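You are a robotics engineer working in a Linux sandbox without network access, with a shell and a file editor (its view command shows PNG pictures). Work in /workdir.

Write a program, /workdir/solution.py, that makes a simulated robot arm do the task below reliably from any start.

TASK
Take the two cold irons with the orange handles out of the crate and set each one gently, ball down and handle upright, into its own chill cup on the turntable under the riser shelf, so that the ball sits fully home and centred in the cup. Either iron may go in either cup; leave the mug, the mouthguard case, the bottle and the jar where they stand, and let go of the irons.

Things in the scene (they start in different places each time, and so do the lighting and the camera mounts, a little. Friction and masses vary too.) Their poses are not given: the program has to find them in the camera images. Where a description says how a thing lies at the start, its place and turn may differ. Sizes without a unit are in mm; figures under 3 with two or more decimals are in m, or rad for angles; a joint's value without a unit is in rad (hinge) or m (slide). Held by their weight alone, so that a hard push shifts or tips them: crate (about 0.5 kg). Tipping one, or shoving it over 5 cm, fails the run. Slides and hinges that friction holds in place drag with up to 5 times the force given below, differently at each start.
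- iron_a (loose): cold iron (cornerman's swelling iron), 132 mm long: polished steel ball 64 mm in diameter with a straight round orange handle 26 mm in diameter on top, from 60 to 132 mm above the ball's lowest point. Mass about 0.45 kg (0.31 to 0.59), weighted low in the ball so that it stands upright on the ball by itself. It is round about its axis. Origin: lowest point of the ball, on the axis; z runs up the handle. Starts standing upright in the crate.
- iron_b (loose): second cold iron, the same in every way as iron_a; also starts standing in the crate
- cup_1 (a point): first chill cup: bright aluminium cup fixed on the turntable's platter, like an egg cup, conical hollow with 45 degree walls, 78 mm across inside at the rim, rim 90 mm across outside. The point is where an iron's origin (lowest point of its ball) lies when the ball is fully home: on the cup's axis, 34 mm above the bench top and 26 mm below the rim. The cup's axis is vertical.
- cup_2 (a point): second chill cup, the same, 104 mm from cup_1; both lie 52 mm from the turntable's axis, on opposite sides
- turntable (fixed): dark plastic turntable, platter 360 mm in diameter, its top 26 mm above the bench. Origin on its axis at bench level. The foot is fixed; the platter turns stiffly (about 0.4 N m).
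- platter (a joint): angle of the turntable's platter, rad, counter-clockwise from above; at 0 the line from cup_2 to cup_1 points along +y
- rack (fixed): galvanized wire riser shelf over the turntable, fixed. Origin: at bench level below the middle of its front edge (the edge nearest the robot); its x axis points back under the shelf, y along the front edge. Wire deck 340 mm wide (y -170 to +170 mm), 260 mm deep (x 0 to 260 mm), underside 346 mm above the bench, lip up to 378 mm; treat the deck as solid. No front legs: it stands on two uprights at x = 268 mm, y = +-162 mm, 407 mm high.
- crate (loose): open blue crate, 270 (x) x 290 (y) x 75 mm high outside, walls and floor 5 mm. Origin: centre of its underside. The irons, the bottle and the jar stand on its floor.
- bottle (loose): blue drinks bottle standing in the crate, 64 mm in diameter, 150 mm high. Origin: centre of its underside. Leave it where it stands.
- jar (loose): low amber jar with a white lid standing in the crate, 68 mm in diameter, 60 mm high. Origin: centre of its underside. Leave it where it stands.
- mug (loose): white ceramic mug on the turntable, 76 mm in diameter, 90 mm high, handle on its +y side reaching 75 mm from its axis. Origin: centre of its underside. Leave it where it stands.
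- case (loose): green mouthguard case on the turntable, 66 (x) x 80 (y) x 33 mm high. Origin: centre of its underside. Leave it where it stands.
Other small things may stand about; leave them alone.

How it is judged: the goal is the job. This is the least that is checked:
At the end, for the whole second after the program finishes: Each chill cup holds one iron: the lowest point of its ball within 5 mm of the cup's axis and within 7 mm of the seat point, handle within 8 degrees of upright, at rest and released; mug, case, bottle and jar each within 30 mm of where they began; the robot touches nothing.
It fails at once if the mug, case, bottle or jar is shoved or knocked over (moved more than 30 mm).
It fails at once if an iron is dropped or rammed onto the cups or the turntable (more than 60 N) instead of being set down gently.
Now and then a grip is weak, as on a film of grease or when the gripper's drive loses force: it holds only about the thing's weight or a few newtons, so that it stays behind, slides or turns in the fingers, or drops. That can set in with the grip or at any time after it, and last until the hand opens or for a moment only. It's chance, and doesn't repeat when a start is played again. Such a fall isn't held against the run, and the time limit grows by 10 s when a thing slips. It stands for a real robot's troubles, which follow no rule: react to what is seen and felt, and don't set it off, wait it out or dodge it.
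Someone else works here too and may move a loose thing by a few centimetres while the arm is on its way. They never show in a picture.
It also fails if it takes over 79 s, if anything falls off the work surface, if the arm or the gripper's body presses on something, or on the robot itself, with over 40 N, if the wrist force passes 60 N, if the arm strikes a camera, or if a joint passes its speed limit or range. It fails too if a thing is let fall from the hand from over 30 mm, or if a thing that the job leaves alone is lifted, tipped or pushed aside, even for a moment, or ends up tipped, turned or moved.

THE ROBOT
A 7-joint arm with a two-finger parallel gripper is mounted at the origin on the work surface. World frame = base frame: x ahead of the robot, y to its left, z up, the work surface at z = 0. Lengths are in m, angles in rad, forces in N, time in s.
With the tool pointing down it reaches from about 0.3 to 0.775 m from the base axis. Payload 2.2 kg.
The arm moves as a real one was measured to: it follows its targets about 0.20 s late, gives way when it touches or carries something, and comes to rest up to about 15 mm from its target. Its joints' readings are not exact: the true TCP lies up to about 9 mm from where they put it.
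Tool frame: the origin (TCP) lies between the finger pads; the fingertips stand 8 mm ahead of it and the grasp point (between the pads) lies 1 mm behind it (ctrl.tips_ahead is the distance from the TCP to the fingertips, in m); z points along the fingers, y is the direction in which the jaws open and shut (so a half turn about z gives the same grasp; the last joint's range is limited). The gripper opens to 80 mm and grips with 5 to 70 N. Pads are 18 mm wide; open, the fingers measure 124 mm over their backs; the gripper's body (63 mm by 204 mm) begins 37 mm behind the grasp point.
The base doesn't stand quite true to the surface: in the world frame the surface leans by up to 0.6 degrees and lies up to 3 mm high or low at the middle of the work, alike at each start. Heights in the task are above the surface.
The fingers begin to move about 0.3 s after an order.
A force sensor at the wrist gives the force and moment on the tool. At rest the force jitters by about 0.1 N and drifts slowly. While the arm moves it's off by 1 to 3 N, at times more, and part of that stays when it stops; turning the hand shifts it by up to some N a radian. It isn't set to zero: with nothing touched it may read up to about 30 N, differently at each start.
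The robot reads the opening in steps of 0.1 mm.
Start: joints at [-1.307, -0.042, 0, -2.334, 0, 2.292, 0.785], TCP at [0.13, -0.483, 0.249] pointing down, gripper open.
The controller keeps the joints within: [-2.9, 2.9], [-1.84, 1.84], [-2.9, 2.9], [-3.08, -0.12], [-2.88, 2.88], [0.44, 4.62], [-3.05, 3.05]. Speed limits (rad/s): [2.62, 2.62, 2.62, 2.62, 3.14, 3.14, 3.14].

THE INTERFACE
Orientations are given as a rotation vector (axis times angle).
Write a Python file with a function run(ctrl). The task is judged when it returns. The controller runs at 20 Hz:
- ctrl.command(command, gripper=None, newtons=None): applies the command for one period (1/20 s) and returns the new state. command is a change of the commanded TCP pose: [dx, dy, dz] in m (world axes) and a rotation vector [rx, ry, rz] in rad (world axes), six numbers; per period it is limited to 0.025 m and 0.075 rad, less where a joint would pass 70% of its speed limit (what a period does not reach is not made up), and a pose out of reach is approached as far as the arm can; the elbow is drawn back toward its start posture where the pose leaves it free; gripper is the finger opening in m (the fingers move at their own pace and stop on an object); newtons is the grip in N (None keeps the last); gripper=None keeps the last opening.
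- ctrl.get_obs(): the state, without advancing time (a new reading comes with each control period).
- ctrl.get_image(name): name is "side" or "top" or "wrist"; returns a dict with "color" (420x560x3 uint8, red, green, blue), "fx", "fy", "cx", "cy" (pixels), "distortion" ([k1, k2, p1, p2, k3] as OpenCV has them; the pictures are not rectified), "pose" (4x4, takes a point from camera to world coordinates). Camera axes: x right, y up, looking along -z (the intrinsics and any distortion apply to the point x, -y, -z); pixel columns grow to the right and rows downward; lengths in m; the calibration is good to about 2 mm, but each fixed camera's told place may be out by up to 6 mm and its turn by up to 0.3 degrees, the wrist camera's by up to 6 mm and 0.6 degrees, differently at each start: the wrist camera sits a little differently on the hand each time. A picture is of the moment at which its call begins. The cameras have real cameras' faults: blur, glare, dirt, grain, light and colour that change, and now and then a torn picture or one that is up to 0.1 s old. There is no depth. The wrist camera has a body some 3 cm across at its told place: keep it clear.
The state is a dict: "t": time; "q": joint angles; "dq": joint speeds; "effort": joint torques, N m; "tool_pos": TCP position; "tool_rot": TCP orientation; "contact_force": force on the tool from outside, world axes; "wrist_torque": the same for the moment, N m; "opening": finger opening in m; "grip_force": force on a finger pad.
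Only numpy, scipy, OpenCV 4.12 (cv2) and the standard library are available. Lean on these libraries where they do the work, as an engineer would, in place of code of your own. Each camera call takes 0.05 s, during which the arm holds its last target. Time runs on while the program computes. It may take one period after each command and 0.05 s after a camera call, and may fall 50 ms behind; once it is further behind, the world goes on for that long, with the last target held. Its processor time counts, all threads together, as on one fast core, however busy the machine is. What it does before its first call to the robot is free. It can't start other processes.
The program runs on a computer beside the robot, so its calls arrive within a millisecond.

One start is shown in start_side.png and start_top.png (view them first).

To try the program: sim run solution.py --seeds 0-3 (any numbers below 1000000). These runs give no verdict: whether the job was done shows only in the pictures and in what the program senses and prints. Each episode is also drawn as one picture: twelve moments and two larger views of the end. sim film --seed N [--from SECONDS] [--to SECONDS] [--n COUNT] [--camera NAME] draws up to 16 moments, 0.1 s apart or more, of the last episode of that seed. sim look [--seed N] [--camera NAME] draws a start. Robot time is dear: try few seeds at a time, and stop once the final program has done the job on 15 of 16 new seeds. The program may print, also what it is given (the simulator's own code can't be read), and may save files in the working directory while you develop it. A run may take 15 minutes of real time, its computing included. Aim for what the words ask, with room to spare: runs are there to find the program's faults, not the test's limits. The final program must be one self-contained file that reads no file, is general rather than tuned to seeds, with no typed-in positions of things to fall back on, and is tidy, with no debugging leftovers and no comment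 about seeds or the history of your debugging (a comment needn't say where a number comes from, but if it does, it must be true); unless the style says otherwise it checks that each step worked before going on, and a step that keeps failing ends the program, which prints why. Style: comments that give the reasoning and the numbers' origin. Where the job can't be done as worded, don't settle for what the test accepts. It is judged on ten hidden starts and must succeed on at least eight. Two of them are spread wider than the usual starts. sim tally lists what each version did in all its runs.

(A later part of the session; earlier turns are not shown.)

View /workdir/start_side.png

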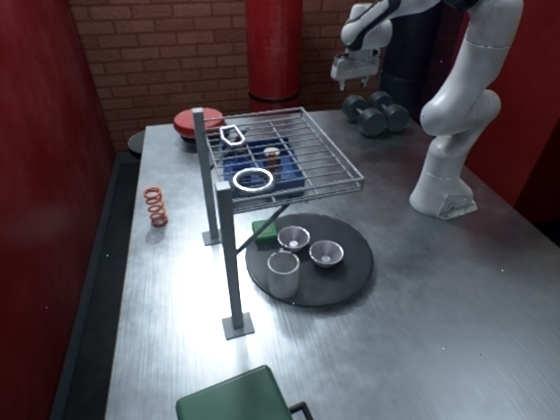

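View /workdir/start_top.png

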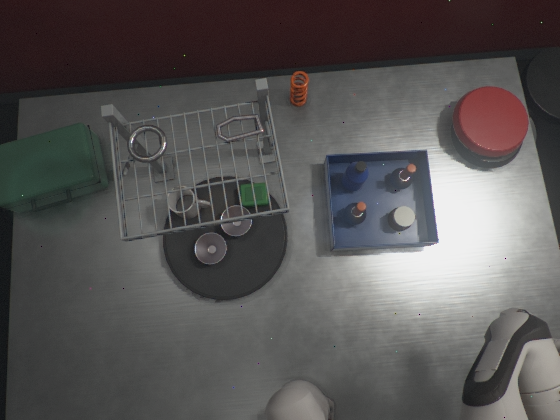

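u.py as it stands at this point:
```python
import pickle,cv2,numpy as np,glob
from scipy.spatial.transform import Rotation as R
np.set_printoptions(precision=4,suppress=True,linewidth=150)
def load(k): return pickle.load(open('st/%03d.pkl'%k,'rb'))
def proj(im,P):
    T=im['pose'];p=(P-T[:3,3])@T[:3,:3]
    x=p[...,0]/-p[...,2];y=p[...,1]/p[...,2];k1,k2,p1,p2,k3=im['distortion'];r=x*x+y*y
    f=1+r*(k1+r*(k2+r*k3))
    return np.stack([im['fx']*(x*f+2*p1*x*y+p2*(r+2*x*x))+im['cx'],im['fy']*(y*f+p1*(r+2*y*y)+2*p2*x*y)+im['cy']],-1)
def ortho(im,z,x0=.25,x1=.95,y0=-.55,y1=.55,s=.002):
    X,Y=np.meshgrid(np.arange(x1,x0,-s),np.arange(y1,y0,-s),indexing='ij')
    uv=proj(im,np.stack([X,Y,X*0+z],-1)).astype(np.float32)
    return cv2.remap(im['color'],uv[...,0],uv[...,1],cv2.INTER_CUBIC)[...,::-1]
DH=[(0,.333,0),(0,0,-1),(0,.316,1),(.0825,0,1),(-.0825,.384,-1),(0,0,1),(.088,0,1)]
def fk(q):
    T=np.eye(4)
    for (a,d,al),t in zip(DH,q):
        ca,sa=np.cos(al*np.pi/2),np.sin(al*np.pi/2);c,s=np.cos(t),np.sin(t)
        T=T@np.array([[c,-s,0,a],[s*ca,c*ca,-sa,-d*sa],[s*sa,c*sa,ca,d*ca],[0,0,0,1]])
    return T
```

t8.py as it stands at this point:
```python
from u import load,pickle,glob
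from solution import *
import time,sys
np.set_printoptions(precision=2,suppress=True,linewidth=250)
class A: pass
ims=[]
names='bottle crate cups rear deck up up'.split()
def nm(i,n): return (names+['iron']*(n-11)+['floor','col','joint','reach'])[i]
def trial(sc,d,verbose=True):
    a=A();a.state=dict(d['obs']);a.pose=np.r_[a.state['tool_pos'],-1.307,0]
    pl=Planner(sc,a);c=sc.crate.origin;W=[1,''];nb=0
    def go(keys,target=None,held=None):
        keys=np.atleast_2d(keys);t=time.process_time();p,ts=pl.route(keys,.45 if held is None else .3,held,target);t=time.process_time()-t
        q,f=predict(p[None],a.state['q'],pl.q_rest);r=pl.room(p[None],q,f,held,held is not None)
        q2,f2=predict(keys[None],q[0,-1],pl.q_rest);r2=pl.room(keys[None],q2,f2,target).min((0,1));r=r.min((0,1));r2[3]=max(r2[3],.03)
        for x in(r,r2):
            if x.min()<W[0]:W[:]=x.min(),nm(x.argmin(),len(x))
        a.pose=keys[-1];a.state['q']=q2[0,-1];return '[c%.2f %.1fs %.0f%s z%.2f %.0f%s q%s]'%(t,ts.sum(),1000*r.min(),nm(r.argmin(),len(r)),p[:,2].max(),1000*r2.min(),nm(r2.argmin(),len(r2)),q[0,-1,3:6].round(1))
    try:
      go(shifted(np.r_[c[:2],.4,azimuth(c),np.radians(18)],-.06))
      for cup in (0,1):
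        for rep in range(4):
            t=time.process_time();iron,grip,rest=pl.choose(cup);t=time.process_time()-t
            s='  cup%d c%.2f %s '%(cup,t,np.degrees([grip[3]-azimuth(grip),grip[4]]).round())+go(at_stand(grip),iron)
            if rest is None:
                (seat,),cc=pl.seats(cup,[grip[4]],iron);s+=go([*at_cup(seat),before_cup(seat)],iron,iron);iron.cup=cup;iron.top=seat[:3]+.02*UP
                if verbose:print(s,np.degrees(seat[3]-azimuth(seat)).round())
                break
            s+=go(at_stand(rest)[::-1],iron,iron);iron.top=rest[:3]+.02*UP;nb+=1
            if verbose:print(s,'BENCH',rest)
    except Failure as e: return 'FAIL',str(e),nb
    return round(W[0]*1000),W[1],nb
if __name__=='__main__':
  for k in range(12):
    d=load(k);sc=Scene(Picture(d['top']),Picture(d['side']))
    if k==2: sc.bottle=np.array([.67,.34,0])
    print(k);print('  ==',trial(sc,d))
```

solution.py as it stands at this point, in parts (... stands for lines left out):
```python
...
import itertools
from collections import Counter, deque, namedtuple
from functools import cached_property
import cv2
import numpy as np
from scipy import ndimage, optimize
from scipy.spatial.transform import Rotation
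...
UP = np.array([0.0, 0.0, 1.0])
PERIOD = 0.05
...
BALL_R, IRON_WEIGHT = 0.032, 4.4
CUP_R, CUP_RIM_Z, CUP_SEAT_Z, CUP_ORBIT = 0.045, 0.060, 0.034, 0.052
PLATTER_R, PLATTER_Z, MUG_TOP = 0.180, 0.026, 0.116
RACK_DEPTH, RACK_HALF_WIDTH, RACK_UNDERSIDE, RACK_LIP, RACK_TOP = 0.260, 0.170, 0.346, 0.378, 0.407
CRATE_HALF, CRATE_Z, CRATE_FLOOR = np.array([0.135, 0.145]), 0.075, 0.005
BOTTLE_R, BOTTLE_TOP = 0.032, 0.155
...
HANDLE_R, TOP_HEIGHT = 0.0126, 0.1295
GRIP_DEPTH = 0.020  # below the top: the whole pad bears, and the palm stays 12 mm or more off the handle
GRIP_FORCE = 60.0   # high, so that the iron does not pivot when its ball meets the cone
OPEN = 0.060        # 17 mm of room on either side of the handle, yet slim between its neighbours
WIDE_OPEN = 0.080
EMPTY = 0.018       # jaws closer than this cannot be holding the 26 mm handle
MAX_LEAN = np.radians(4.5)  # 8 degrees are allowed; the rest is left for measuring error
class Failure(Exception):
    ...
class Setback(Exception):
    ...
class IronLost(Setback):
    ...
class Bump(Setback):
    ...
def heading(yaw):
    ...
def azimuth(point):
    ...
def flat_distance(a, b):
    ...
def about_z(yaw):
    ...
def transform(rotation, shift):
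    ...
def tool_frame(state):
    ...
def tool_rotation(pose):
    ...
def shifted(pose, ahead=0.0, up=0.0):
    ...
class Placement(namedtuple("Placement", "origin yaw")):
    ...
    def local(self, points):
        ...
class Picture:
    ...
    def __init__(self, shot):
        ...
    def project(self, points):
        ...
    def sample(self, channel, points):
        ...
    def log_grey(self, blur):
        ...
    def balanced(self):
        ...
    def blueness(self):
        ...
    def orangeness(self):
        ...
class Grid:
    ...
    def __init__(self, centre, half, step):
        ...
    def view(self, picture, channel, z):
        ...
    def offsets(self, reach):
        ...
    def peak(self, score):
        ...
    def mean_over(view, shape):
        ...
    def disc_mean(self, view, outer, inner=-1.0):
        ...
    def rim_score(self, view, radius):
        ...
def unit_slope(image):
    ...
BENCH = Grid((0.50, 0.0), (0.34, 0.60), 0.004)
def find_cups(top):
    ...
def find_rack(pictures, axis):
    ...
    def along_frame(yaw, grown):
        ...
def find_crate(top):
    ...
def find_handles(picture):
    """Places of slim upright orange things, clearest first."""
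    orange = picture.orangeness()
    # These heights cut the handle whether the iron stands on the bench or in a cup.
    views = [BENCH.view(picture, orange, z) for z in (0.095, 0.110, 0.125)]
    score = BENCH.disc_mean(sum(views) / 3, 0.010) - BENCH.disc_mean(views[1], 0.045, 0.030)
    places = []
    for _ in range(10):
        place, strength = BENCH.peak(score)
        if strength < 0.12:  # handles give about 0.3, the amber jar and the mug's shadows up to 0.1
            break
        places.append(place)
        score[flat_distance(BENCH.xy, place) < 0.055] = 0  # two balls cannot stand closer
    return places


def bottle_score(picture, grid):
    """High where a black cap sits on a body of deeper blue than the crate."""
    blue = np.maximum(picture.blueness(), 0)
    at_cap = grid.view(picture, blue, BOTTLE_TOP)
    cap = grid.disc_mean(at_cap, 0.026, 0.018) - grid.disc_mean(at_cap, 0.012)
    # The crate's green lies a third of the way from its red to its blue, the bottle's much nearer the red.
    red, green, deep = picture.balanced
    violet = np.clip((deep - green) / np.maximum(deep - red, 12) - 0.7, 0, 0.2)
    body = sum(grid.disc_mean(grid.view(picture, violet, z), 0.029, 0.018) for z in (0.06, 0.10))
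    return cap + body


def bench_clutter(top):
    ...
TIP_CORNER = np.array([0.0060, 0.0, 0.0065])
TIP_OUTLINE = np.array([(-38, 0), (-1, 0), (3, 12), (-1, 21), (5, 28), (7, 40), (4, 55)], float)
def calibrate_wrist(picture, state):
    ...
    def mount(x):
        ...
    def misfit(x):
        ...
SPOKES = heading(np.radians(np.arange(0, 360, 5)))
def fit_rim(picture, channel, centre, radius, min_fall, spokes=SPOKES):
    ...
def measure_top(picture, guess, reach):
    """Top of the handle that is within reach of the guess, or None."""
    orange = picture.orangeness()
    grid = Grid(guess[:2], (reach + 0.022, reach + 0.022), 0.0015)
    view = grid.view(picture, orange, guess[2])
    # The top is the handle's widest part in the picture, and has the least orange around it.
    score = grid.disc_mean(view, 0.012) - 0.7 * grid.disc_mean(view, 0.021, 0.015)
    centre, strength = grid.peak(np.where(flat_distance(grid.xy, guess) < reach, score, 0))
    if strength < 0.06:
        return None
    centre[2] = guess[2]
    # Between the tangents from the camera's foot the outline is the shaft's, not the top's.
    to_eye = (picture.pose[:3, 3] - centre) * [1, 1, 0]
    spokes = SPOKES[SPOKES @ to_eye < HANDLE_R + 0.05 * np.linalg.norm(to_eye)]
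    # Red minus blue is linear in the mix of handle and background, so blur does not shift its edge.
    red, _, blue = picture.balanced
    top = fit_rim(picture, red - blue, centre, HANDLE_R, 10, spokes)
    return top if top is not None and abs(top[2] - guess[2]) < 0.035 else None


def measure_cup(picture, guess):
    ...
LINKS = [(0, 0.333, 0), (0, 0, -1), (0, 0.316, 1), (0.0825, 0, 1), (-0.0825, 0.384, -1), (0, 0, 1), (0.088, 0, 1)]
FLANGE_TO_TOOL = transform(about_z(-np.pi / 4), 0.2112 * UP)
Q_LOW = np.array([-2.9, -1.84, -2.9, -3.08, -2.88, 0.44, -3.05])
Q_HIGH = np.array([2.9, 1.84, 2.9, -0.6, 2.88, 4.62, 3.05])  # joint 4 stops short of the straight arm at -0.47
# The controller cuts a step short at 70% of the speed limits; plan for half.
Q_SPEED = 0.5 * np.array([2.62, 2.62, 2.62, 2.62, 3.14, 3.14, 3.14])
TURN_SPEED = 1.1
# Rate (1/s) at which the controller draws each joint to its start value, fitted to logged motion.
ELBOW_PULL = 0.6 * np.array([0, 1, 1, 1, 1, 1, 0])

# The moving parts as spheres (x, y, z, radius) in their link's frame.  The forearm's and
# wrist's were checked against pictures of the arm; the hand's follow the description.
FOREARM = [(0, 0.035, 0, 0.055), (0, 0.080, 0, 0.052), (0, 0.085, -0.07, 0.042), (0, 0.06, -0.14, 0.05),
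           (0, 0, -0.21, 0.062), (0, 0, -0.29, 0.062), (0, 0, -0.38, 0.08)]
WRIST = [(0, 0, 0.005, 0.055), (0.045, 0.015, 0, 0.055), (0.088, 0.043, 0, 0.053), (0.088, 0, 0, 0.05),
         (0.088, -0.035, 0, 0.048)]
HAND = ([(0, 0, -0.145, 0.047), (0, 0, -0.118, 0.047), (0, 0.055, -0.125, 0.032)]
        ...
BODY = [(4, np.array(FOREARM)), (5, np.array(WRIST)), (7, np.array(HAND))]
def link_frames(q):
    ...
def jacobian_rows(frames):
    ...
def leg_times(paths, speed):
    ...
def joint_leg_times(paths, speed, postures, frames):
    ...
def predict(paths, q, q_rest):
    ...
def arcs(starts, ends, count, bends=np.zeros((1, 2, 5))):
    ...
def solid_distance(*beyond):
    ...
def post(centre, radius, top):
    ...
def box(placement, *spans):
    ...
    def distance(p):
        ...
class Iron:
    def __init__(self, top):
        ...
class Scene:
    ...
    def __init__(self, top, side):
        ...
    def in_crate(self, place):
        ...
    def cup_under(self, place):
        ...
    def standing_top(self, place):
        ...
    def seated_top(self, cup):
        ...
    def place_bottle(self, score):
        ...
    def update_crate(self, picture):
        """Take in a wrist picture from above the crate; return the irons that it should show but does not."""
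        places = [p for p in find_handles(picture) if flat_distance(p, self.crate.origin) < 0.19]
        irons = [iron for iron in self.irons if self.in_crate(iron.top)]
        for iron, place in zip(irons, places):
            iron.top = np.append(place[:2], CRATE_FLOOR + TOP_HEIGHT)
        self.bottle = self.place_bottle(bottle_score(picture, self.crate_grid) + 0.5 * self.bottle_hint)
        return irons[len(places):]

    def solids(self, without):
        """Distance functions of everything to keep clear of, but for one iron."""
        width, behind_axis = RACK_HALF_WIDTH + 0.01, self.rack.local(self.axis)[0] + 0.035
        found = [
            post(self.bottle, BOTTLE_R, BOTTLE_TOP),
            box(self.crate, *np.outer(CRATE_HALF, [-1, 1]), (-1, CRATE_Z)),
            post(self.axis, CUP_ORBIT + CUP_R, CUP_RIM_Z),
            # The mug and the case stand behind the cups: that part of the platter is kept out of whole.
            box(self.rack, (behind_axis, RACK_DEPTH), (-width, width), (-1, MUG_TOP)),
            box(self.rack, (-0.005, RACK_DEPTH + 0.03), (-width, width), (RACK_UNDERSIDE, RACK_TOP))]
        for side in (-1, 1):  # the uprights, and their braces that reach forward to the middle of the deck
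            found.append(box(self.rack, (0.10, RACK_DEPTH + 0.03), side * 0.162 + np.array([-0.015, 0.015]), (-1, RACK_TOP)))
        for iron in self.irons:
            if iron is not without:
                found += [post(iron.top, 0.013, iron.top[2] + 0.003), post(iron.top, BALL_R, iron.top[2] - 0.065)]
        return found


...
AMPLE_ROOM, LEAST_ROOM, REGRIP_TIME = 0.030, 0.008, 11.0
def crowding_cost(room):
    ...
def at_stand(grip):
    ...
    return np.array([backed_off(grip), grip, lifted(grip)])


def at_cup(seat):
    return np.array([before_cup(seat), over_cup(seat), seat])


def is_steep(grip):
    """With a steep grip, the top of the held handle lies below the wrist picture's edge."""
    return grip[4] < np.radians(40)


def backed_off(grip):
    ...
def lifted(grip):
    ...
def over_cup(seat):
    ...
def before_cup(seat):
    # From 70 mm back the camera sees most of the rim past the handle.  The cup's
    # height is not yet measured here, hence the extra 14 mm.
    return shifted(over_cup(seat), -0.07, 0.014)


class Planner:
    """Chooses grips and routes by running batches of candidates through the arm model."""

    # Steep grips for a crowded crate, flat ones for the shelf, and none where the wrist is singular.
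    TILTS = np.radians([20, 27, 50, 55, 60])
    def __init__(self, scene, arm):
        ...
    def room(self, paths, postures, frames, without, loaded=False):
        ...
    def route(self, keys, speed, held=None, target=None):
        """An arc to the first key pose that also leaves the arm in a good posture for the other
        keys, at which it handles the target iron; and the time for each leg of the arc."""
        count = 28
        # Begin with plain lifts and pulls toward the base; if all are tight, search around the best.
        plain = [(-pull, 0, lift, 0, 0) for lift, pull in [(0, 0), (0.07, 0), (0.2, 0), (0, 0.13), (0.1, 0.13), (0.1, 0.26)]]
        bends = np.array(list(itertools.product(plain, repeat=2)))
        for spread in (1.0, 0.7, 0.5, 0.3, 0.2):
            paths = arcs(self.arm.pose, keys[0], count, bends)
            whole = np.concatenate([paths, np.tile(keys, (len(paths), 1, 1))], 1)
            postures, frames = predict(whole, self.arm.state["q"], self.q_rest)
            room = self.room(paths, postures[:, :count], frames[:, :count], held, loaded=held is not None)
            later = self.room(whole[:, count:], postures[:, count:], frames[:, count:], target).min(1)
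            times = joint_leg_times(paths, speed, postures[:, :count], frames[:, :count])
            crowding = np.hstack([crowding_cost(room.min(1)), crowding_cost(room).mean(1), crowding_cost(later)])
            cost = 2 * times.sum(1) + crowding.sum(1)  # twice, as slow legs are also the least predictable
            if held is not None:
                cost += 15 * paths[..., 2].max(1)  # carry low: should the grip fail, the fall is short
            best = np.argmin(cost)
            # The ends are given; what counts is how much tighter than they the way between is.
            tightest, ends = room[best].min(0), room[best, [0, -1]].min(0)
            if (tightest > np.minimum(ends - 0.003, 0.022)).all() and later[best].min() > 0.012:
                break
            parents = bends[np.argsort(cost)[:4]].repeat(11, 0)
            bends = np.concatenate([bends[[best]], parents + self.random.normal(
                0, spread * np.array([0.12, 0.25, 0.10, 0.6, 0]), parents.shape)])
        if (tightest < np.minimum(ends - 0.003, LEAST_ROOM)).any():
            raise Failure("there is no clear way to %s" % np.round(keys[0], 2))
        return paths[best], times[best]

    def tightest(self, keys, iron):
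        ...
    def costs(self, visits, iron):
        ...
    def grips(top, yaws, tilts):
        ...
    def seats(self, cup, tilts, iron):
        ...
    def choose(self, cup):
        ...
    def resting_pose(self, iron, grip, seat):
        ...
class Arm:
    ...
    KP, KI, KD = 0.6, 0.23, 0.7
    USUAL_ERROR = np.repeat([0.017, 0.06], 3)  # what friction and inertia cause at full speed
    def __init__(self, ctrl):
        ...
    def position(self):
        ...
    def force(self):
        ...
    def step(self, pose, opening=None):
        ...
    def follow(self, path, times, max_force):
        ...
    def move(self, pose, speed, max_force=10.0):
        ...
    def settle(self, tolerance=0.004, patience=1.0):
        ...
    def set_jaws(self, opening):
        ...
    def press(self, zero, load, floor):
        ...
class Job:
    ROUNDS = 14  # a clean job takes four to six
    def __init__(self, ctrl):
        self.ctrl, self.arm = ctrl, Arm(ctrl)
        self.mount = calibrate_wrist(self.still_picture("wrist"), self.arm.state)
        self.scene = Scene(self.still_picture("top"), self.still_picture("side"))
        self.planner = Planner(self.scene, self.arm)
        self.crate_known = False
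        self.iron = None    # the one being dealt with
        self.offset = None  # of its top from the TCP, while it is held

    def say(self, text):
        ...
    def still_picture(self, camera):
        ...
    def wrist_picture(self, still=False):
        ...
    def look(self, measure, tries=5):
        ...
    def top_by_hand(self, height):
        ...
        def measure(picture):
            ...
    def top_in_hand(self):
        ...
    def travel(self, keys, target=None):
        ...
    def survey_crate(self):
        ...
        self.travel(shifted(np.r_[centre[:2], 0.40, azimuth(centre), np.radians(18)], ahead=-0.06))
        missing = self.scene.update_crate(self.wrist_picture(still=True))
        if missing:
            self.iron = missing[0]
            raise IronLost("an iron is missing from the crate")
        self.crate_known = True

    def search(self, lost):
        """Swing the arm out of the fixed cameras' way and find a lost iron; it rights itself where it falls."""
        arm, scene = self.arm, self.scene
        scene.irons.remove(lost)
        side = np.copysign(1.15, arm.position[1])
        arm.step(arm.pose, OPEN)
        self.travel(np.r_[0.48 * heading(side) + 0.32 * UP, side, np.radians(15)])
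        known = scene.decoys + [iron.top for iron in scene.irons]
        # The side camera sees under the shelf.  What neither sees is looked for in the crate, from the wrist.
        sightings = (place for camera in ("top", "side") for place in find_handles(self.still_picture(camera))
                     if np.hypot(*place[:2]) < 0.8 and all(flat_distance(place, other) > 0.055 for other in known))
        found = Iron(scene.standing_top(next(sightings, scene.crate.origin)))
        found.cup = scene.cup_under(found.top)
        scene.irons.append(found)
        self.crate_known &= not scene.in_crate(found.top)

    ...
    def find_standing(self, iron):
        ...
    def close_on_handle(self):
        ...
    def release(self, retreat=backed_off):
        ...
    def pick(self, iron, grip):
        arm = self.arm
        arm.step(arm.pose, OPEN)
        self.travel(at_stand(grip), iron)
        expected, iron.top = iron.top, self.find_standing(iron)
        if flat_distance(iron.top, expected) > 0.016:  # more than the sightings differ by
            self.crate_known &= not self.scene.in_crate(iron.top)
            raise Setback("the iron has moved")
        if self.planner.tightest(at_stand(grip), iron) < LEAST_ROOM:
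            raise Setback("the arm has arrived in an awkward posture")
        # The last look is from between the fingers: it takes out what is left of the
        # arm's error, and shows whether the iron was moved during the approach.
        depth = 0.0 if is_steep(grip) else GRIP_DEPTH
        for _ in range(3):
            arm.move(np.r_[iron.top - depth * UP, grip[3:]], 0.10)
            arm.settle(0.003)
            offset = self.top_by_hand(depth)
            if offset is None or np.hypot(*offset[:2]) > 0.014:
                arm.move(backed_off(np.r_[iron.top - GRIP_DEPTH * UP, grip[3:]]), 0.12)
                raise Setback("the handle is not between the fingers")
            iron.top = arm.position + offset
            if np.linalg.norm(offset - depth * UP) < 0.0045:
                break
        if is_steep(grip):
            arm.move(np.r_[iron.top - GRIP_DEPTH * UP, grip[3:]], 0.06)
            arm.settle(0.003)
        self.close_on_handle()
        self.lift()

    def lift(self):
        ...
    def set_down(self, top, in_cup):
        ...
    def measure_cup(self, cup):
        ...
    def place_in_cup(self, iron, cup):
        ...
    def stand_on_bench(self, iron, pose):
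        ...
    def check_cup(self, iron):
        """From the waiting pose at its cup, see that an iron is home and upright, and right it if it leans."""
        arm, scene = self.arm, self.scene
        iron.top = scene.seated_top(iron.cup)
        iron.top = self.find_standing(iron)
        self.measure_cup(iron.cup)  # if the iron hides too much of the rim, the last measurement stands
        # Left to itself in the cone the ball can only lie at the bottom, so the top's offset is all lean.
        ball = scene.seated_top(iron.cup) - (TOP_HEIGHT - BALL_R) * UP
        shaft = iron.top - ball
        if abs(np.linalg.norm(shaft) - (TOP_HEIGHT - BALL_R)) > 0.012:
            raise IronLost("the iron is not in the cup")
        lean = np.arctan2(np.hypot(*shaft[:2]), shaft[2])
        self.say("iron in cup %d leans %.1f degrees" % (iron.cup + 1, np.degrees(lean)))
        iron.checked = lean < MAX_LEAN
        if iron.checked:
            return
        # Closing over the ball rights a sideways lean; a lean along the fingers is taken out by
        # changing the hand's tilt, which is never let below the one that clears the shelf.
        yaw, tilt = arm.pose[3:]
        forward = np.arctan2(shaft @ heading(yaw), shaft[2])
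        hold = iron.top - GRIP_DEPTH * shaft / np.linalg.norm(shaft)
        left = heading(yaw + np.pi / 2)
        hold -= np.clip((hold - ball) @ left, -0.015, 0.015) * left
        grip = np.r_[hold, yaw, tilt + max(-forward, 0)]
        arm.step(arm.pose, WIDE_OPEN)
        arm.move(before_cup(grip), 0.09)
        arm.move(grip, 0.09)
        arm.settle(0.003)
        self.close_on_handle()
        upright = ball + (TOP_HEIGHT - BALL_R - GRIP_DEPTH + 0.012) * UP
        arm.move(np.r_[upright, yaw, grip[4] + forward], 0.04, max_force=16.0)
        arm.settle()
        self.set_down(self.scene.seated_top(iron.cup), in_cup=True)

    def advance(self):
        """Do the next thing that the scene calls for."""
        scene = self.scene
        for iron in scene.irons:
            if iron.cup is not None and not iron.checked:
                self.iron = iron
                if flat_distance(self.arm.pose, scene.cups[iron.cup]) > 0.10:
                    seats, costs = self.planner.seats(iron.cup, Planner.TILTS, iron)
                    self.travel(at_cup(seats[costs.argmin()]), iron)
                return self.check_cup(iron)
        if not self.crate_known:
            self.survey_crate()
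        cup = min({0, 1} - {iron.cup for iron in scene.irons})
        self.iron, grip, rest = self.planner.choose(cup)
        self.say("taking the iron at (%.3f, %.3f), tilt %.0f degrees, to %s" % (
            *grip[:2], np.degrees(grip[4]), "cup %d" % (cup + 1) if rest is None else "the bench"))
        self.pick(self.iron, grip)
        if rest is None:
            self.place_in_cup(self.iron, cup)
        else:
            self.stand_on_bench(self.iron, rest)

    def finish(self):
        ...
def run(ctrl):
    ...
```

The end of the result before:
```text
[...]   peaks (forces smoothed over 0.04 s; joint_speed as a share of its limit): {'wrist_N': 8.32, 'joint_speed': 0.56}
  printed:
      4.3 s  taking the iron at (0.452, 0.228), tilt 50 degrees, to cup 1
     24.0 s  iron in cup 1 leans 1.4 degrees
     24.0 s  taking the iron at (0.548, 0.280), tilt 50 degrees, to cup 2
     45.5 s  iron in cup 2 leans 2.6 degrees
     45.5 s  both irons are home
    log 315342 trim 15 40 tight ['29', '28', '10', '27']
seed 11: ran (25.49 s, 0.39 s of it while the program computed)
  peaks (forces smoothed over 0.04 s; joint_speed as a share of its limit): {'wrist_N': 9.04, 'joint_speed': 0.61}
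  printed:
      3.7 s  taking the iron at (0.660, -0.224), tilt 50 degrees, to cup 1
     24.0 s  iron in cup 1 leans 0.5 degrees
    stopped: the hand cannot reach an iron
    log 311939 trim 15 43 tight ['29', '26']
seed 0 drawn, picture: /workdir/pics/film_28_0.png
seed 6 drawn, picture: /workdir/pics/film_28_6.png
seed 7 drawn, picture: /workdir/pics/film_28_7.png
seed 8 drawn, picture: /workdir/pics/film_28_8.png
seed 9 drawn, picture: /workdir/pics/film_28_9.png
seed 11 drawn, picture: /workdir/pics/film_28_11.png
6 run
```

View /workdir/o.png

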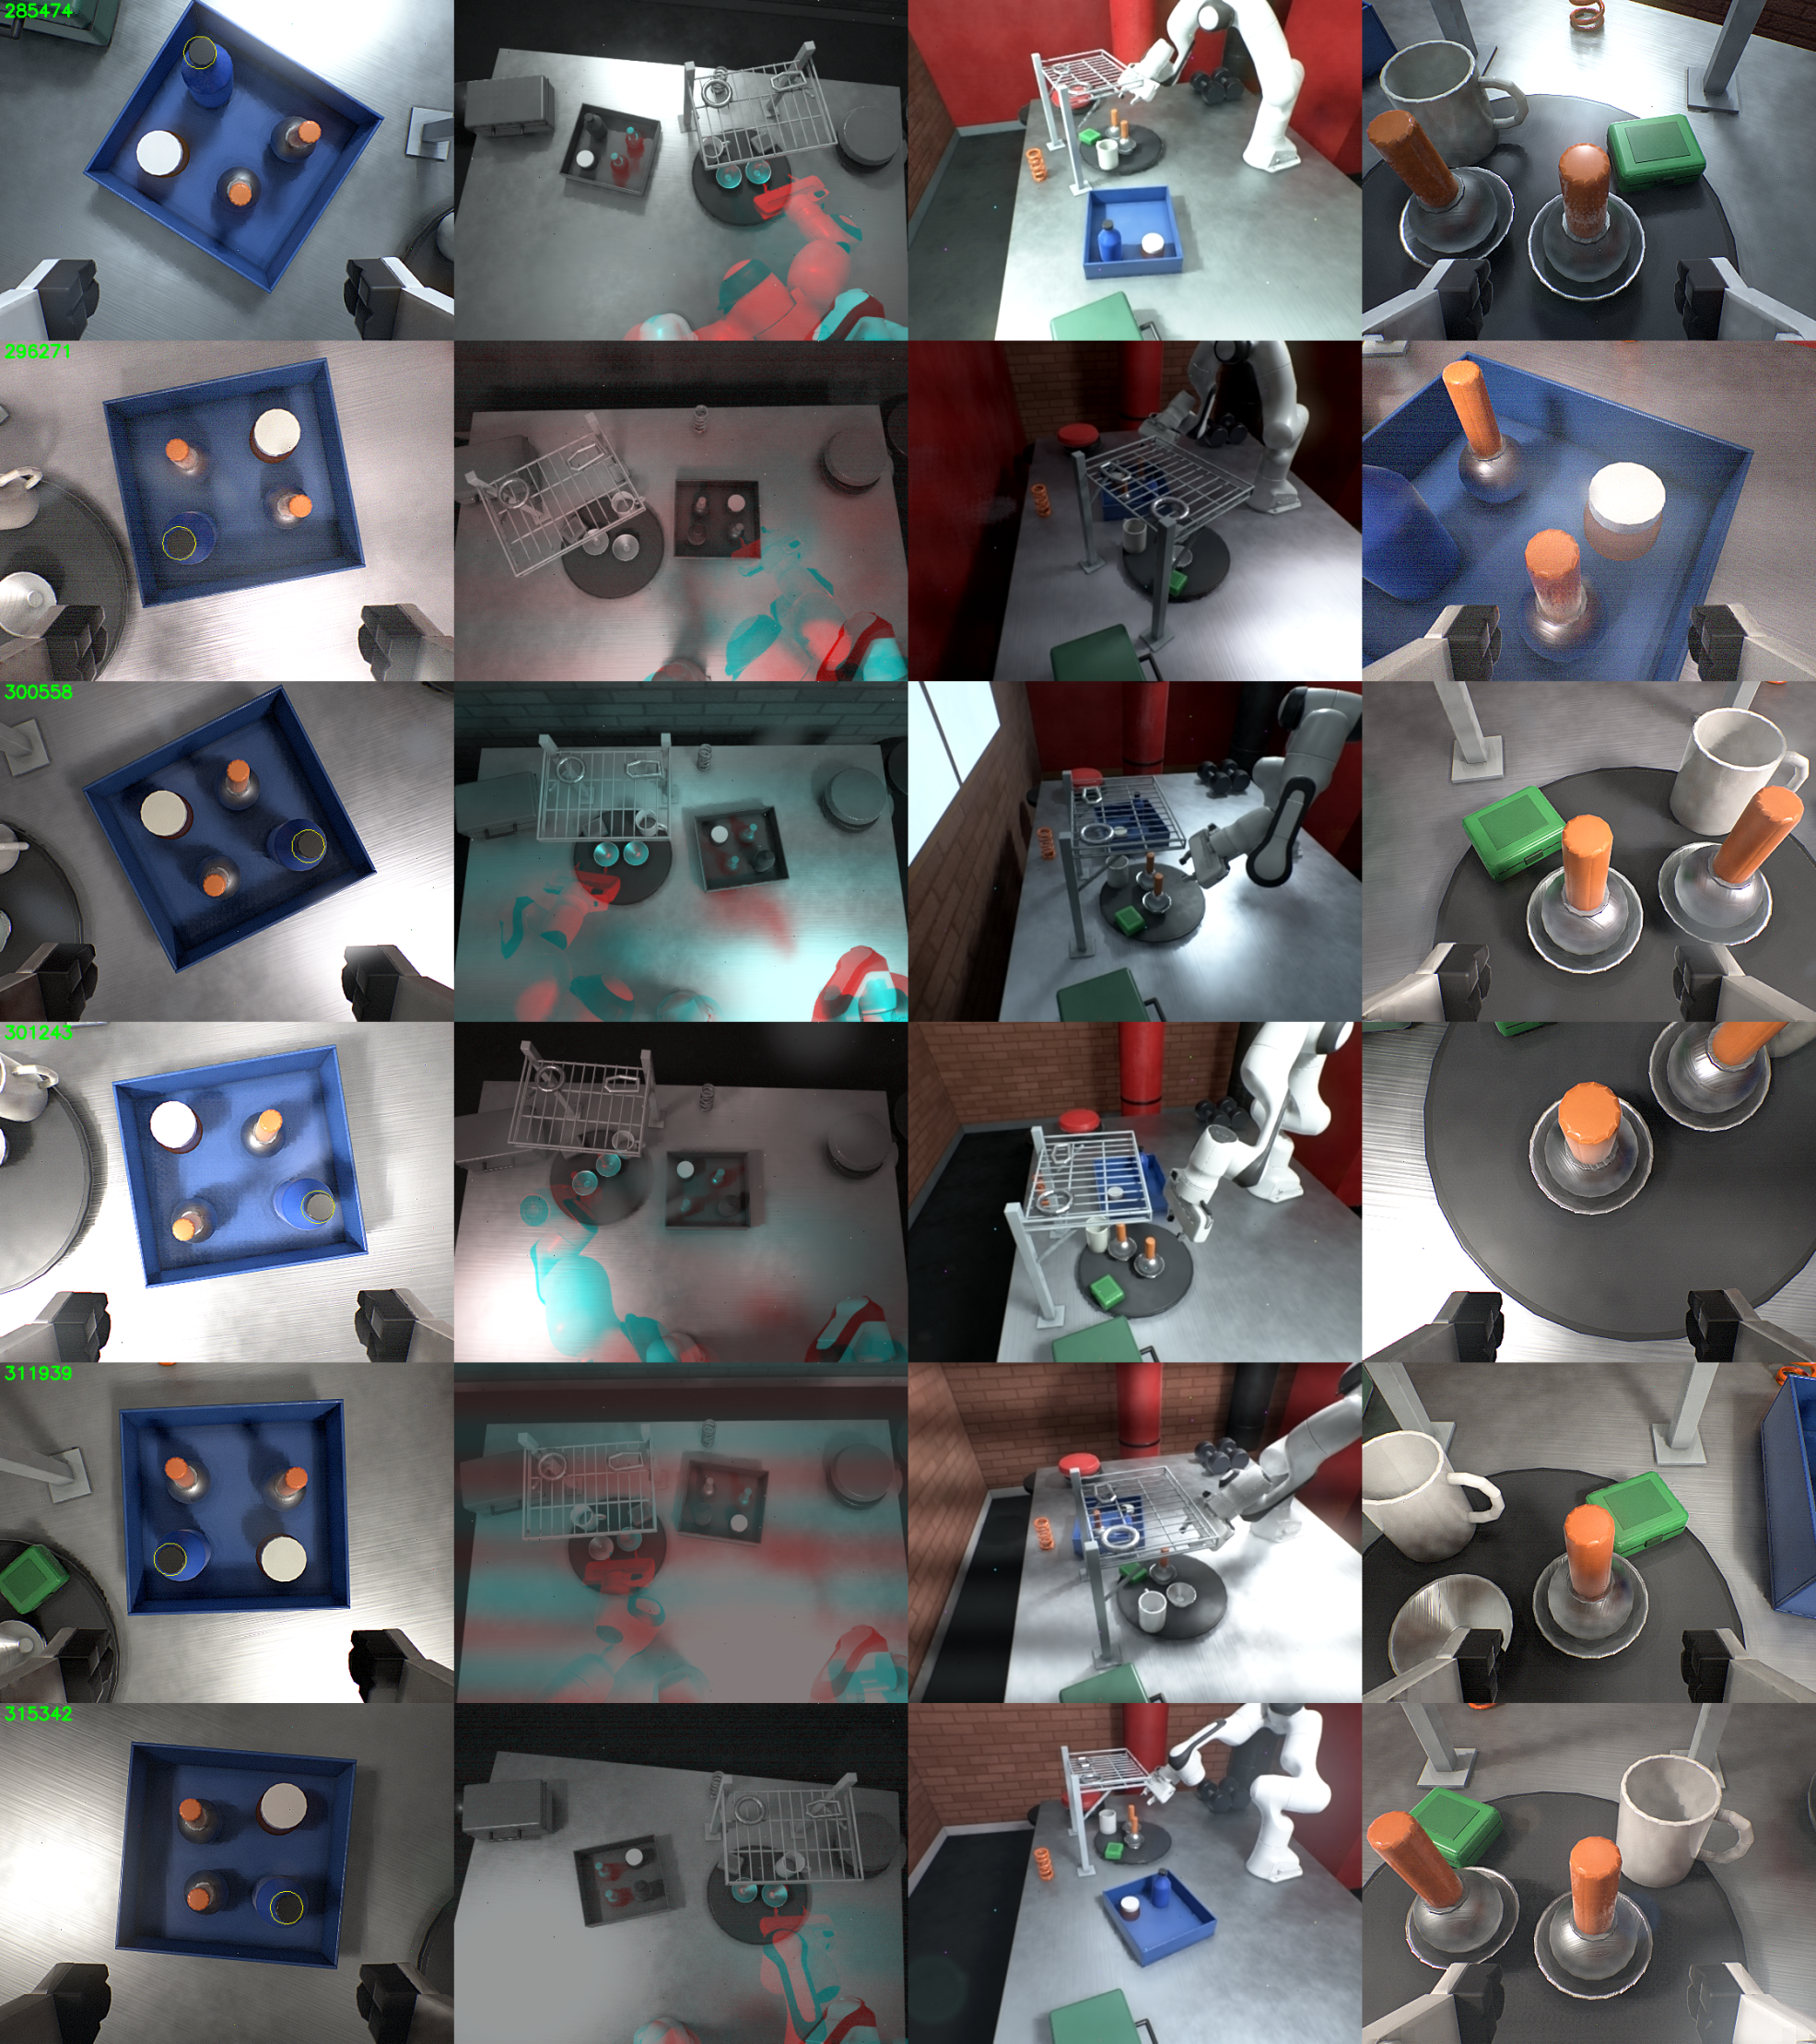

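```bash
cd /workdir; grep -h -E "find_stand|survey" logs/296271.txt | head -4; cat logs/315342.txt | grep -E "travel|tight|say"; cat > t21.py <<'E'
from u import pickle,glob
from solution import *
import re
np.set_printoptions(precision=2,suppress=True,linewidth=220)
for fn in sorted(glob.glob('logs/*.pkl')+glob.glob('old/*.pkl')):
    I=pickle.load(open(fn,'rb'));P=Picture(I['pics'][10][2]);P.pose=P.pose@I['mount']
    close=[np.array(re.findall(r'-?\d+\.\d*',n[5:])[:3],float) for n in I['notes'] if 'find_standing' in n]
    o=P.orangeness();s=''
    for p in [p for p in find_handles(P) if flat_distance(p,I['crate'][0])<.19]:
        grid=Grid(p[:2],(.05,.05),.0015);v=grid.view(P,o,.1345);sc=grid.disc_mean(v,.012)-.7*grid.disc_mean(v,.021,.015);c,st=grid.peak(np.where(flat_distance(grid.xy,p)<.025,sc,0))
        k=min(close,key=lambda k:flat_distance(k/1000,p));s+=' %s -> %s |'%((p*1000-k)[:2].round(),(c*1000-k)[:2].round())
    print(fn,s)
I=pickle.load(open('logs/311939.pkl','rb'));sc=Scene(Picture(I['pics'][4][2]),Picture(I['pics'][7][2]));P=Picture(I['pics'][10][2]);P.pose=P.pose@I['mount'];sc.update_crate(P)
class A:pass
a=A();a.state=I['log'][0];pl=Planner(sc,a);a.state=I['log'][-1];a.pose=a.state['pose'];sc.irons.sort(key=lambda i:i.top[1]);sc.irons[0].cup=0;sc.irons[0].top=sc.seated_top(0);ir=sc.irons[1]
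print(ir.top,sc.bottle,a.state['q'])
for t in(0,10,20,27):
  for y in(-24,0,24,48):
    g=np.r_[ir.top-.02*UP,azimuth(ir.top)+np.radians(y),np.radians(t)];k=at_stand(g);p=np.concatenate([arcs(a.pose,k[0],16),k[None]],1);q,f=predict(p,a.state['q'],pl.q_rest)
    print(t,y,(pl.room(p[:,-3:],q[:,-3:],f[:,-3:],ir).min((0,1))*1000).round(),q[0,-2])
E
python3 t21.py
```

```text
  3.1 survey_crate bottle [476. -65.   0.] irons ['[ 484.  -204.   134.5]', '[584.  -80.  134.5]']
  6.4 find_standing [ 481.6 -187.4  133.7] vs [ 484.  -204.   134.5]
  9.2 survey_crate bottle [479. -62.   0.] irons ['[584.  -80.  134.5]', '[ 488.  -204.   134.5]']
 12.3 find_standing [ 485.  -186.9  132.9] vs [ 488.  -204.   134.5]
  4.1 travel q [ 0.03 -0.38  0.34 -2.34  0.18  2.29  0.65] pred [-0.06 -0.39  0.41 -2.35  0.22  2.3   0.62] err [-1.91 -0.4  -2.81 -1.21 -0.27 -0.09]
  4.3 say taking the iron at (0.452, 0.228), tilt 50 degrees, to cup 1
  7.2 travel q [ 0.56  0.52  0.45 -2.32  1.56  4.21  0.34] pred [ 0.43  0.54  0.59 -2.34  1.53  4.25  0.33] err [-1.26 -0.11  2.96  9.06 12.66 13.48]
  7.3 tightest 29
 15.7 travel q [ 1.08 -0.82 -1.6  -2.71  0.5   3.42 -0.71] pred [ 1.08 -0.79 -1.63 -2.73  0.38  3.42 -0.6 ] err [-1.62 -0.59 -0.92 -2.45  5.74 -2.01]
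 15.7 tightest 28
 24.0 say iron in cup 1 leans 1.4 degrees
 24.0 say taking the iron at (0.548, 0.280), tilt 50 degrees, to cup 2
 26.4 travel q [ 2.2  -0.88 -1.91 -2.25  0.15  2.76 -0.8 ] pred [ 2.2  -0.88 -1.91 -2.24  0.14  2.76 -0.8 ] err [ 1.86 -0.1   0.73 -5.8  -5.04  3.19]
 26.5 tightest 10
 35.5 travel q [ 1.04 -0.75 -1.71 -2.49  0.66  3.14 -0.94] pred [ 1.05 -0.71 -1.7  -2.47  0.82  3.11 -1.07] err [-0.84 -0.38  0.24 -3.07  5.2  -0.87]
 35.5 tightest 27
 45.5 say iron in cup 2 leans 2.6 degrees
 45.5 say both irons are home
logs/285474.pkl  [  4. -14.] -> [ 4. -9.] | [  9. -12.] -> [ 5. -9.] | [24. 74.] -> [26. 73.] |
logs/296271.pkl  [  3. -16.] -> [  6. -13.] | [ 99. 103.] -> [ 93. 103.] |
logs/300558.pkl  [-3. -8.] -> [ -2. -10.] | [ 7. -8.] -> [ 1. -7.] |
logs/301243.pkl  [ 6. -8.] -> [ 3. -5.] | [-1. -4.] -> [ 1. -7.] |
logs/311939.pkl  [ 44. 122.] -> [ 41. 119.] | [  4. -14.] -> [  1. -11.] |
logs/315342.pkl  [10.  2.] -> [ 7. -2.] | [-0. -5.] -> [ 4. -5.] |
old/301243.pkl  [ 7. -6.] -> [ 4. -2.] | [-2. -3.] -> [-1. -6.] |
old/304429.pkl  [ 8. -4.] -> [ 4. -4.] | [ 9. -0.] -> [ 2. -4.] |
old/317287.pkl  [-4. -9.] -> [ -5. -12.] | [  2. -11.] -> [-1. -7.] |
old/327311.pkl  [-1. -8.] -> [ 4. -6.] | [ 10. -11.] -> [ 5. -8.] |
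[ 0.7  -0.09  0.13] [ 0.6  -0.07  0.  ] [-1.16 -0.72  1.68 -2.84 -0.3   3.71  1.86]
0 -24 [ 35.  29. 265.  87. -26. -10. 303. 223. 256. 163. 214.   9.  40.] [-2.79 -0.84  2.54 -1.53  0.55  2.19  0.91]
0 0 [ 40.  30. 238.  80. -19.  -6. 309. 224. 242. 163. 214.  -4.  40.] [-2.85 -0.81  2.62 -1.53  0.47  2.22  0.53]
0 24 [ 28.  30. 226.  80. -16.  -5. 311. 224. 227. 163. 215.  -8.  40.] [-2.87 -0.8   2.65 -1.53  0.44  2.22  0.12]
0 48 [  2.  30. 227.  87. -19.  -6. 309. 224. 228. 163. 214.  -4.  40.] [-2.85 -0.81  2.62 -1.53  0.47  2.22 -0.31]
10 -24 [ 26.  29. 239.  80. -29. -16. 300. 184. 217. 160. 217.  -2.  40.] [-2.86 -0.73  2.69 -1.7   0.36  2.51  1.02]
10 0 [ 32.  29. 231.  77. -15.  -5. 313. 195. 228. 160. 217. -16.  40.] [-2.93 -0.71  2.77 -1.71  0.4   2.52  0.54]
10 24 [ 19.  30. 223.  83.   6.  11. 330. 211. 223. 160. 217. -40.  40.] [-3.05 -0.69  2.89 -1.7   0.38  2.5   0.11]
10 48 [ -6.  29. 229.  93.   7.  16. 337. 231. 229. 160. 216. -26.  40.] [-2.97 -0.73  2.78 -1.64  0.55  2.39 -0.42]
20 -24 [ 18.  29. 201.  74. -34. -18. 293. 146. 178. 143. 217.   1.  40.] [-2.87 -0.69  2.74 -1.83  0.21  2.78  1.14]
20 0 [ 23.  30. 221.  73.  -4.   2. 320. 167. 198. 148. 217. -47.  40.] [-3.12 -0.64  3.   -1.86  0.22  2.83  0.63]
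20 24 [ 12.  30. 219.  86.  21.  25. 345. 200. 220. 152. 217. -79.  40.] [-3.28 -0.64  3.16 -1.83  0.36  2.76  0.05]
20 48 [-13.  29. 231.  99.  44.  48. 368. 239. 230. 152. 217. -80.  40.] [-3.27 -0.66  3.12 -1.74  0.53  2.57 -0.5 ]
27 -24 [   9.   29.  232.   69.  -45.   19.  234.  158.  209.  143.  215. -128.   37.] [-2.68 -1.48  1.69 -1.08 -1.68  4.18  3.86]
27 0 [ 13.  29. 219.  70. -26.  50. 265. 201. 221. 143. 214. -39.  38.] [-2.73 -1.33  1.89 -1.21 -1.61  4.13  3.21]
27 24 [  4.  29. 215.  86.   9.  75. 304. 215. 217. 143. 208.   3.  37.] [-2.88 -1.33  1.99 -1.08 -1.55  4.25  2.76]
27 48 [-18.  30. 225.  99.  47.  89. 366. 232. 224. 144. 157. -71.  12.] [-3.25 -1.53  1.92 -0.31 -1.47  4.44  2.74]
```

```bash
cd /workdir; python3 - <<'E'
s=open('solution.py').read()
def rep(a,b):
    global s
    assert s.count(a)==1,a
    s=s.replace(a,b)
rep('''def bottle_score(''','''def spot_top(picture, orange, guess, reach):
    """Rough top of the handle within reach of the guess in a wrist picture, and how clearly it shows."""
    grid = Grid(guess[:2], (reach + 0.022, reach + 0.022), 0.0015)
    view = grid.view(picture, orange, guess[2])
    # The top is the handle's widest part in the picture, and has the least orange around it.
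    score = grid.disc_mean(view, 0.012) - 0.7 * grid.disc_mean(view, 0.021, 0.015)
    centre, strength = grid.peak(np.where(flat_distance(grid.xy, guess) < reach, score, -1))
    return centre + guess[2] * UP, strength


def bottle_score(''')
rep("def spot_top(picture, orange, guess, reach)","def spot_top(picture, guess, reach)")
rep("    view = grid.view(picture, orange, guess[2])\n    # The top is the handle's widest part in the picture, and has the least orange around it.\n    score = grid.disc_mean(view, 0.012) - 0.7 * grid.disc_mean(view, 0.021, 0.015)\n    centre, strength = grid.peak(np.where(flat_distance(grid.xy, guess) < reach, score, -1))","    view = grid.view(picture, picture.orangeness(), guess[2])\n    # The top is the handle's widest part in the picture, and has the least orange around it.\n    score = grid.disc_mean(view, 0.012) - 0.7 * grid.disc_mean(view, 0.021, 0.015)\n    centre, strength = grid.peak(np.where(flat_distance(grid.xy, guess) < reach, score, -1))")
a=s.index('''    orange = picture.orangeness()
    grid = Grid(guess[:2]''');b=s.index('    # Between the tangents')
s=s[:a]+'''    centre, strength = spot_top(picture, guess, reach)
    if strength < 0.06:
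        return None
'''+s[b:]
rep("iron.top = np.append(place[:2], CRATE_FLOOR + TOP_HEIGHT)","iron.top, _ = spot_top(picture, place + (CRATE_FLOOR + TOP_HEIGHT) * UP, 0.025)")
rep('''    def solids(self, without):''','''    def shift_crate_contents(self, shift):
        self.bottle = self.bottle + shift
        for iron in self.irons:
            if self.in_crate(iron.top):
                iron.top = iron.top + shift

    def solids(self, without):''')
a=s.index('        expected, iron.top = iron.top, self.find_standing(iron)');b=s.index('        if self.planner.tightest(at_stand')
s=s[:a]+'''        top = self.find_standing(iron)
        shift = (top - iron.top) * [1, 1, 0]
        seen_here = self.sighting is not None and flat_distance(top, self.sighting) < 0.008
        self.sighting = top
        # The arm's error changes by up to about 15 mm between the survey and here.  A shift of that
        # size holds for the bottle too; after a larger one, see what else has been moved.
        if np.linalg.norm(shift) > 0.019 and not seen_here:
            iron.top = top
            self.crate_known &= not self.scene.in_crate(top)
            raise Setback("the iron has moved")
        if self.scene.in_crate(top):
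            self.scene.shift_crate_contents(shift)
        iron.top = top
        grip = np.r_[top - GRIP_DEPTH * UP, grip[3:]]
'''+s[b:]
rep('''        self.iron = None    # the one being dealt with
        self.offset = None  # of its top from the TCP, while it is held
''','''        self.iron = None      # the one being dealt with
        self.sighting = None  # where its top was last seen from close by
        self.offset = None    # of its top from the TCP, while it is held
''')
rep("[20, 27, 50, 55, 60]","[10, 20, 27, 50, 55, 60]")
rep('''            if held is not None:
                cost += 15''','''            cost += 6 * np.maximum(np.abs(postures[:, -1, 2]) - ELBOW_SWING, 0)
            if held is not None:
                cost += 15''')
rep('''# The moving parts as spheres''','''# Joint 3 beyond this means an elbow swung far aside; reaching out from there runs joints 1 and 3 into their limits.
ELBOW_SWING = 1.2

# The moving parts as spheres''')
rep('''    def search(self, lost):''','''    def raise_elbow(self):
        """Draw the hand in and point it down; there the controller brings a swung elbow back up."""
        arm = self.arm
        self.travel(drawn_in(azimuth(arm.position)))
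        for _ in range(50):
            if abs(arm.state["q"][2]) < ELBOW_SWING / 2:
                break
            arm.step(arm.pose)

    def search(self, lost):''')
rep('''        side = np.copysign(1.15, arm.position[1])
''','')
rep("self.travel(np.r_[0.48 * heading(side) + 0.32 * UP, side, np.radians(15)])","self.travel(drawn_in(np.copysign(1.15, arm.position[1])))")
rep('''def is_steep(grip):''','''def drawn_in(bearing):
    """A pose close to the base, above everything but the shelf and short of that."""
    return np.r_[0.36 * heading(bearing) + 0.26 * UP, bearing, np.radians(5)]


def is_steep(grip):''')
rep('''        if not self.crate_known:
            self.survey_crate()''','''        if abs(self.arm.state["q"][2]) > ELBOW_SWING:
            self.raise_elbow()
        if not self.crate_known:
            self.survey_crate()''')
open('solution.py','w').write(s)
E
cat > mc.py <<'E'
import os;os.environ['OMP_NUM_THREADS']='1';os.environ['OPENBLAS_NUM_THREADS']='1'
from solution import *
import time,sys
from multiprocessing import Pool
np.set_printoptions(precision=2,suppress=True,linewidth=250)
class A: pass
names='bottle crate cups rear deck up up'.split()
def nm(i,n): return (names+['iron']*(n-11)+['floor','col','joint','reach'])[i]
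Q0=np.array([-1.307, -0.042, 0, -2.334, 0, 2.292, 0.785])
def layout(k):
    r=np.random.default_rng(k);U=r.uniform
    while 1:
        sc=Scene.__new__(Scene);sg=r.choice([-1,1]);sc.axis=np.array([U(.44,.68),sg*U(.14,.33),.06]);yaw=np.radians(U(-28,28))
        sc.rack=Placement((sc.axis-about_z(yaw)@[U(.01,.035),U(-.015,.015),0])*[1,1,0],yaw);u=CUP_ORBIT*heading(yaw+np.pi/2+U(-.95,.95))
        sc.cups=sorted([sc.axis+u,sc.axis-u],key=lambda c:-sc.rack.local(c)[0])
        sc.crate=Placement(np.array([U(.47,.64),sc.axis[1]-sg*U(.36,.54),0]),np.radians(U(-28,28)))
        P=[sc.crate.origin+about_z(sc.crate.yaw)@[a*U(.042,.075),b*U(.045,.08),0] for a in(-1,1) for b in(-1,1)];r.shuffle(P)
        out=lambda p:np.linalg.norm(np.maximum(np.abs(sc.crate.local(p))-CRATE_HALF,0))
        if out(sc.axis)>.19 and np.hypot(*sc.axis[:2])>.49 and all(out(sc.rack.origin+about_z(yaw)@[x,s*.17,0])>.03 for s in(-1,1) for x in(0,.13,.268)) and max(np.hypot(*p[:2]) for p in P[:2])<.76:break
    sc.irons=[Iron(p+.1345*UP) for p in P[:2]];sc.bottle=P[2];sc.clutter=np.zeros(BENCH.xy.shape[:2]);return sc
def trial(k,verbose=False):
    sc=layout(k);a=A();a.state=dict(q=Q0);a.pose=np.r_[.13,-.483,.249,-1.307,0]
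    pl=Planner(sc,a);c=sc.crate.origin;W=[1,''];nb=nr=nt=0;T=[0];rng=np.random.default_rng(k)
    def dwell(t):
        for _ in range(int(t/.25)):
            r=jacobian_rows(link_frames(a.state['q'][None]))[0].T;a.state['q']=predict(a.pose[None,None],a.state['q']+(np.eye(7)-np.linalg.pinv(r)@r)@(.25*ELBOW_PULL*(Q0-a.state['q'])),Q0)[0][0,0]
    def go(keys,target=None,held=None,stay=None):
        keys=np.atleast_2d(keys);t=time.process_time();p,ts=pl.route(keys,.4 if held is None else .3,held,target);t=time.process_time()-t;T[0]+=t+ts.sum()+1
        p=np.column_stack([np.interp(np.linspace(0,27,80),np.arange(28),x) for x in p.T])
        q,f=predict(p[None],a.state['q'],pl.q_rest);r=pl.room(p[None],q,f,held,held is not None).min((0,1));a.pose=p[-1];a.state['q']=q[0,-1];dwell(.5)
        if pl.tightest(keys,target)<LEAST_ROOM and target is not None:
            if verbose:print('   awkward',a.state['q'])
            return False
        r2=r*0+1
        r2=1
        for key in keys:
            q2,f2=predict(np.array([[key,key]]),a.state['q'],Q0);a.pose=key;a.state['q']=q2[0,-1];dwell(1. if len(keys)>1 else 0)
            x=pl.room(key[None,None],a.state['q'][None,None],link_frames(a.state['q'][None])[None],target)[0,0];x[3]=max(x[3],.03);r2=np.minimum(r2,x)
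        for x in(r,r2):
            if x.min()<W[0]:W[:]=x.min(),nm(x.argmin(),len(x))+('-route' if x is r else '')
        if verbose:print('   [c%.2f %.1fs %.0f%s z%.2f %.0f%s q%s]'%(t,ts.sum(),1000*r.min(),nm(r.argmin(),len(r)),p[:,2].max(),1000*r2.min(),nm(r2.argmin(),len(r2)),a.state['q']))
        return True
    try:
      go(shifted(np.r_[c[:2],.4,azimuth(c),np.radians(18)],-.06))
      for cup in (0,1):
        for rep in range(6):
            if abs(a.state['q'][2])>ELBOW_SWING:
                go(drawn_in(azimuth(a.pose)));nr+=1
                for _ in range(10):
                    if abs(a.state['q'][2])>.6:dwell(.25);T[0]+=.25
            iron,grip,rest=pl.choose(cup)
            if verbose:print('  cup',cup,grip,np.degrees([grip[3]-azimuth(grip),grip[4]]).round(),rest)
            if not go(at_stand(grip),iron): nt+=1;continue
            T[0]+=5.5
            if rest is None:
                for j in range(3):
                    (seat,),cc=pl.seats(cup,[grip[4]],iron)
                    if verbose:print('  seat',seat,cc)
                    if go([*at_cup(seat),before_cup(seat)],iron,iron):break
                    nt+=1
                else: raise Failure('cup awkward')
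                iron.cup=cup;iron.top=seat[:3]+.02*UP;T[0]+=9;break
            go(at_stand(rest)[::-1],iron,iron);iron.top=rest[:3]+.02*UP;nb+=1;T[0]+=6
        else: raise Failure('loop')
    except Failure as e: return k,-99,str(e),nb,nr,nt,0
    return k,round(W[0]*1000),W[1],nb,nr,nt,round(T[0])
if __name__=='__main__':
    if sys.argv[1]=='v':
        for k in sys.argv[2:]:
            sc=layout(int(k));print(k,'axis',sc.axis,'rack',sc.rack.yaw,[sc.rack.local(c) for c in sc.cups],'irons',[i.top[:2] for i in sc.irons],'bottle',sc.bottle);print(trial(int(k),True))
    else:
        R=Pool(4).map(trial,range(int(sys.argv[1])))
        for r in R:
            if r[1]<12 or r[6]>66:print(r)
        print('fail',sum(r[1]==-99 for r in R),'clear pct',np.percentile([r[1] for r in R],[10,25,50]),'bench',np.bincount([r[3] for r in R]),'relax',np.bincount([r[4] for r in R]),'awk',np.bincount([r[5] for r in R]),'T',np.percentile([r[6] for r in R],[50,90,99]))
E
time python3 mc.py 240
```

```text
(0, 20, 'bottle', 1, 1, 0, 68)
(6, 13, 'deck-route', 1, 0, 2, 73)
(17, 23, 'joint-route', 2, 0, 0, 76)
(36, 12, 'joint-route', 1, 2, 0, 72)
(38, 10, 'deck', 1, 1, 0, 67)
(52, 23, 'bottle-route', 2, 0, 0, 75)
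(54, -99, 'the hand cannot reach an iron', 0, 1, 0, 0)
(103, -99, 'there is no free place on the bench for a second grip', 0, 0, 0, 0)
(113, 8, 'joint-route', 0, 1, 0, 51)
(146, -87, 'joint-route', 1, 1, 0, 67)
(159, 10, 'deck', 0, 0, 0, 46)
(168, 9, 'bottle-route', 1, 1, 0, 67)
(171, 8, 'joint', 0, 1, 1, 56)
(188, 25, 'crate-route', 1, 2, 0, 68)
(201, -99, 'the hand cannot reach an iron', 0, 1, 0, 0)
(202, -99, 'there is no clear way to [ 0.69  0.12  0.17 -1.57  0.87]', 0, 0, 0, 0)
(209, 25, 'crate-route', 2, 0, 0, 76)
(219, 10, 'joint-route', 1, 0, 0, 64)
(225, -151, 'reach-route', 2, 0, 1, 86)
(231, -99, 'the hand cannot reach the cup', 0, 0, 0, 0)
fail 5 clear pct [16. 22. 24.] bench [206  30   4] relax [216  22   2] awk [236   3   1] T [43.   60.1  75.61]

real	1m8.002s
user	4m10.593s
sys	0m0.852s
```

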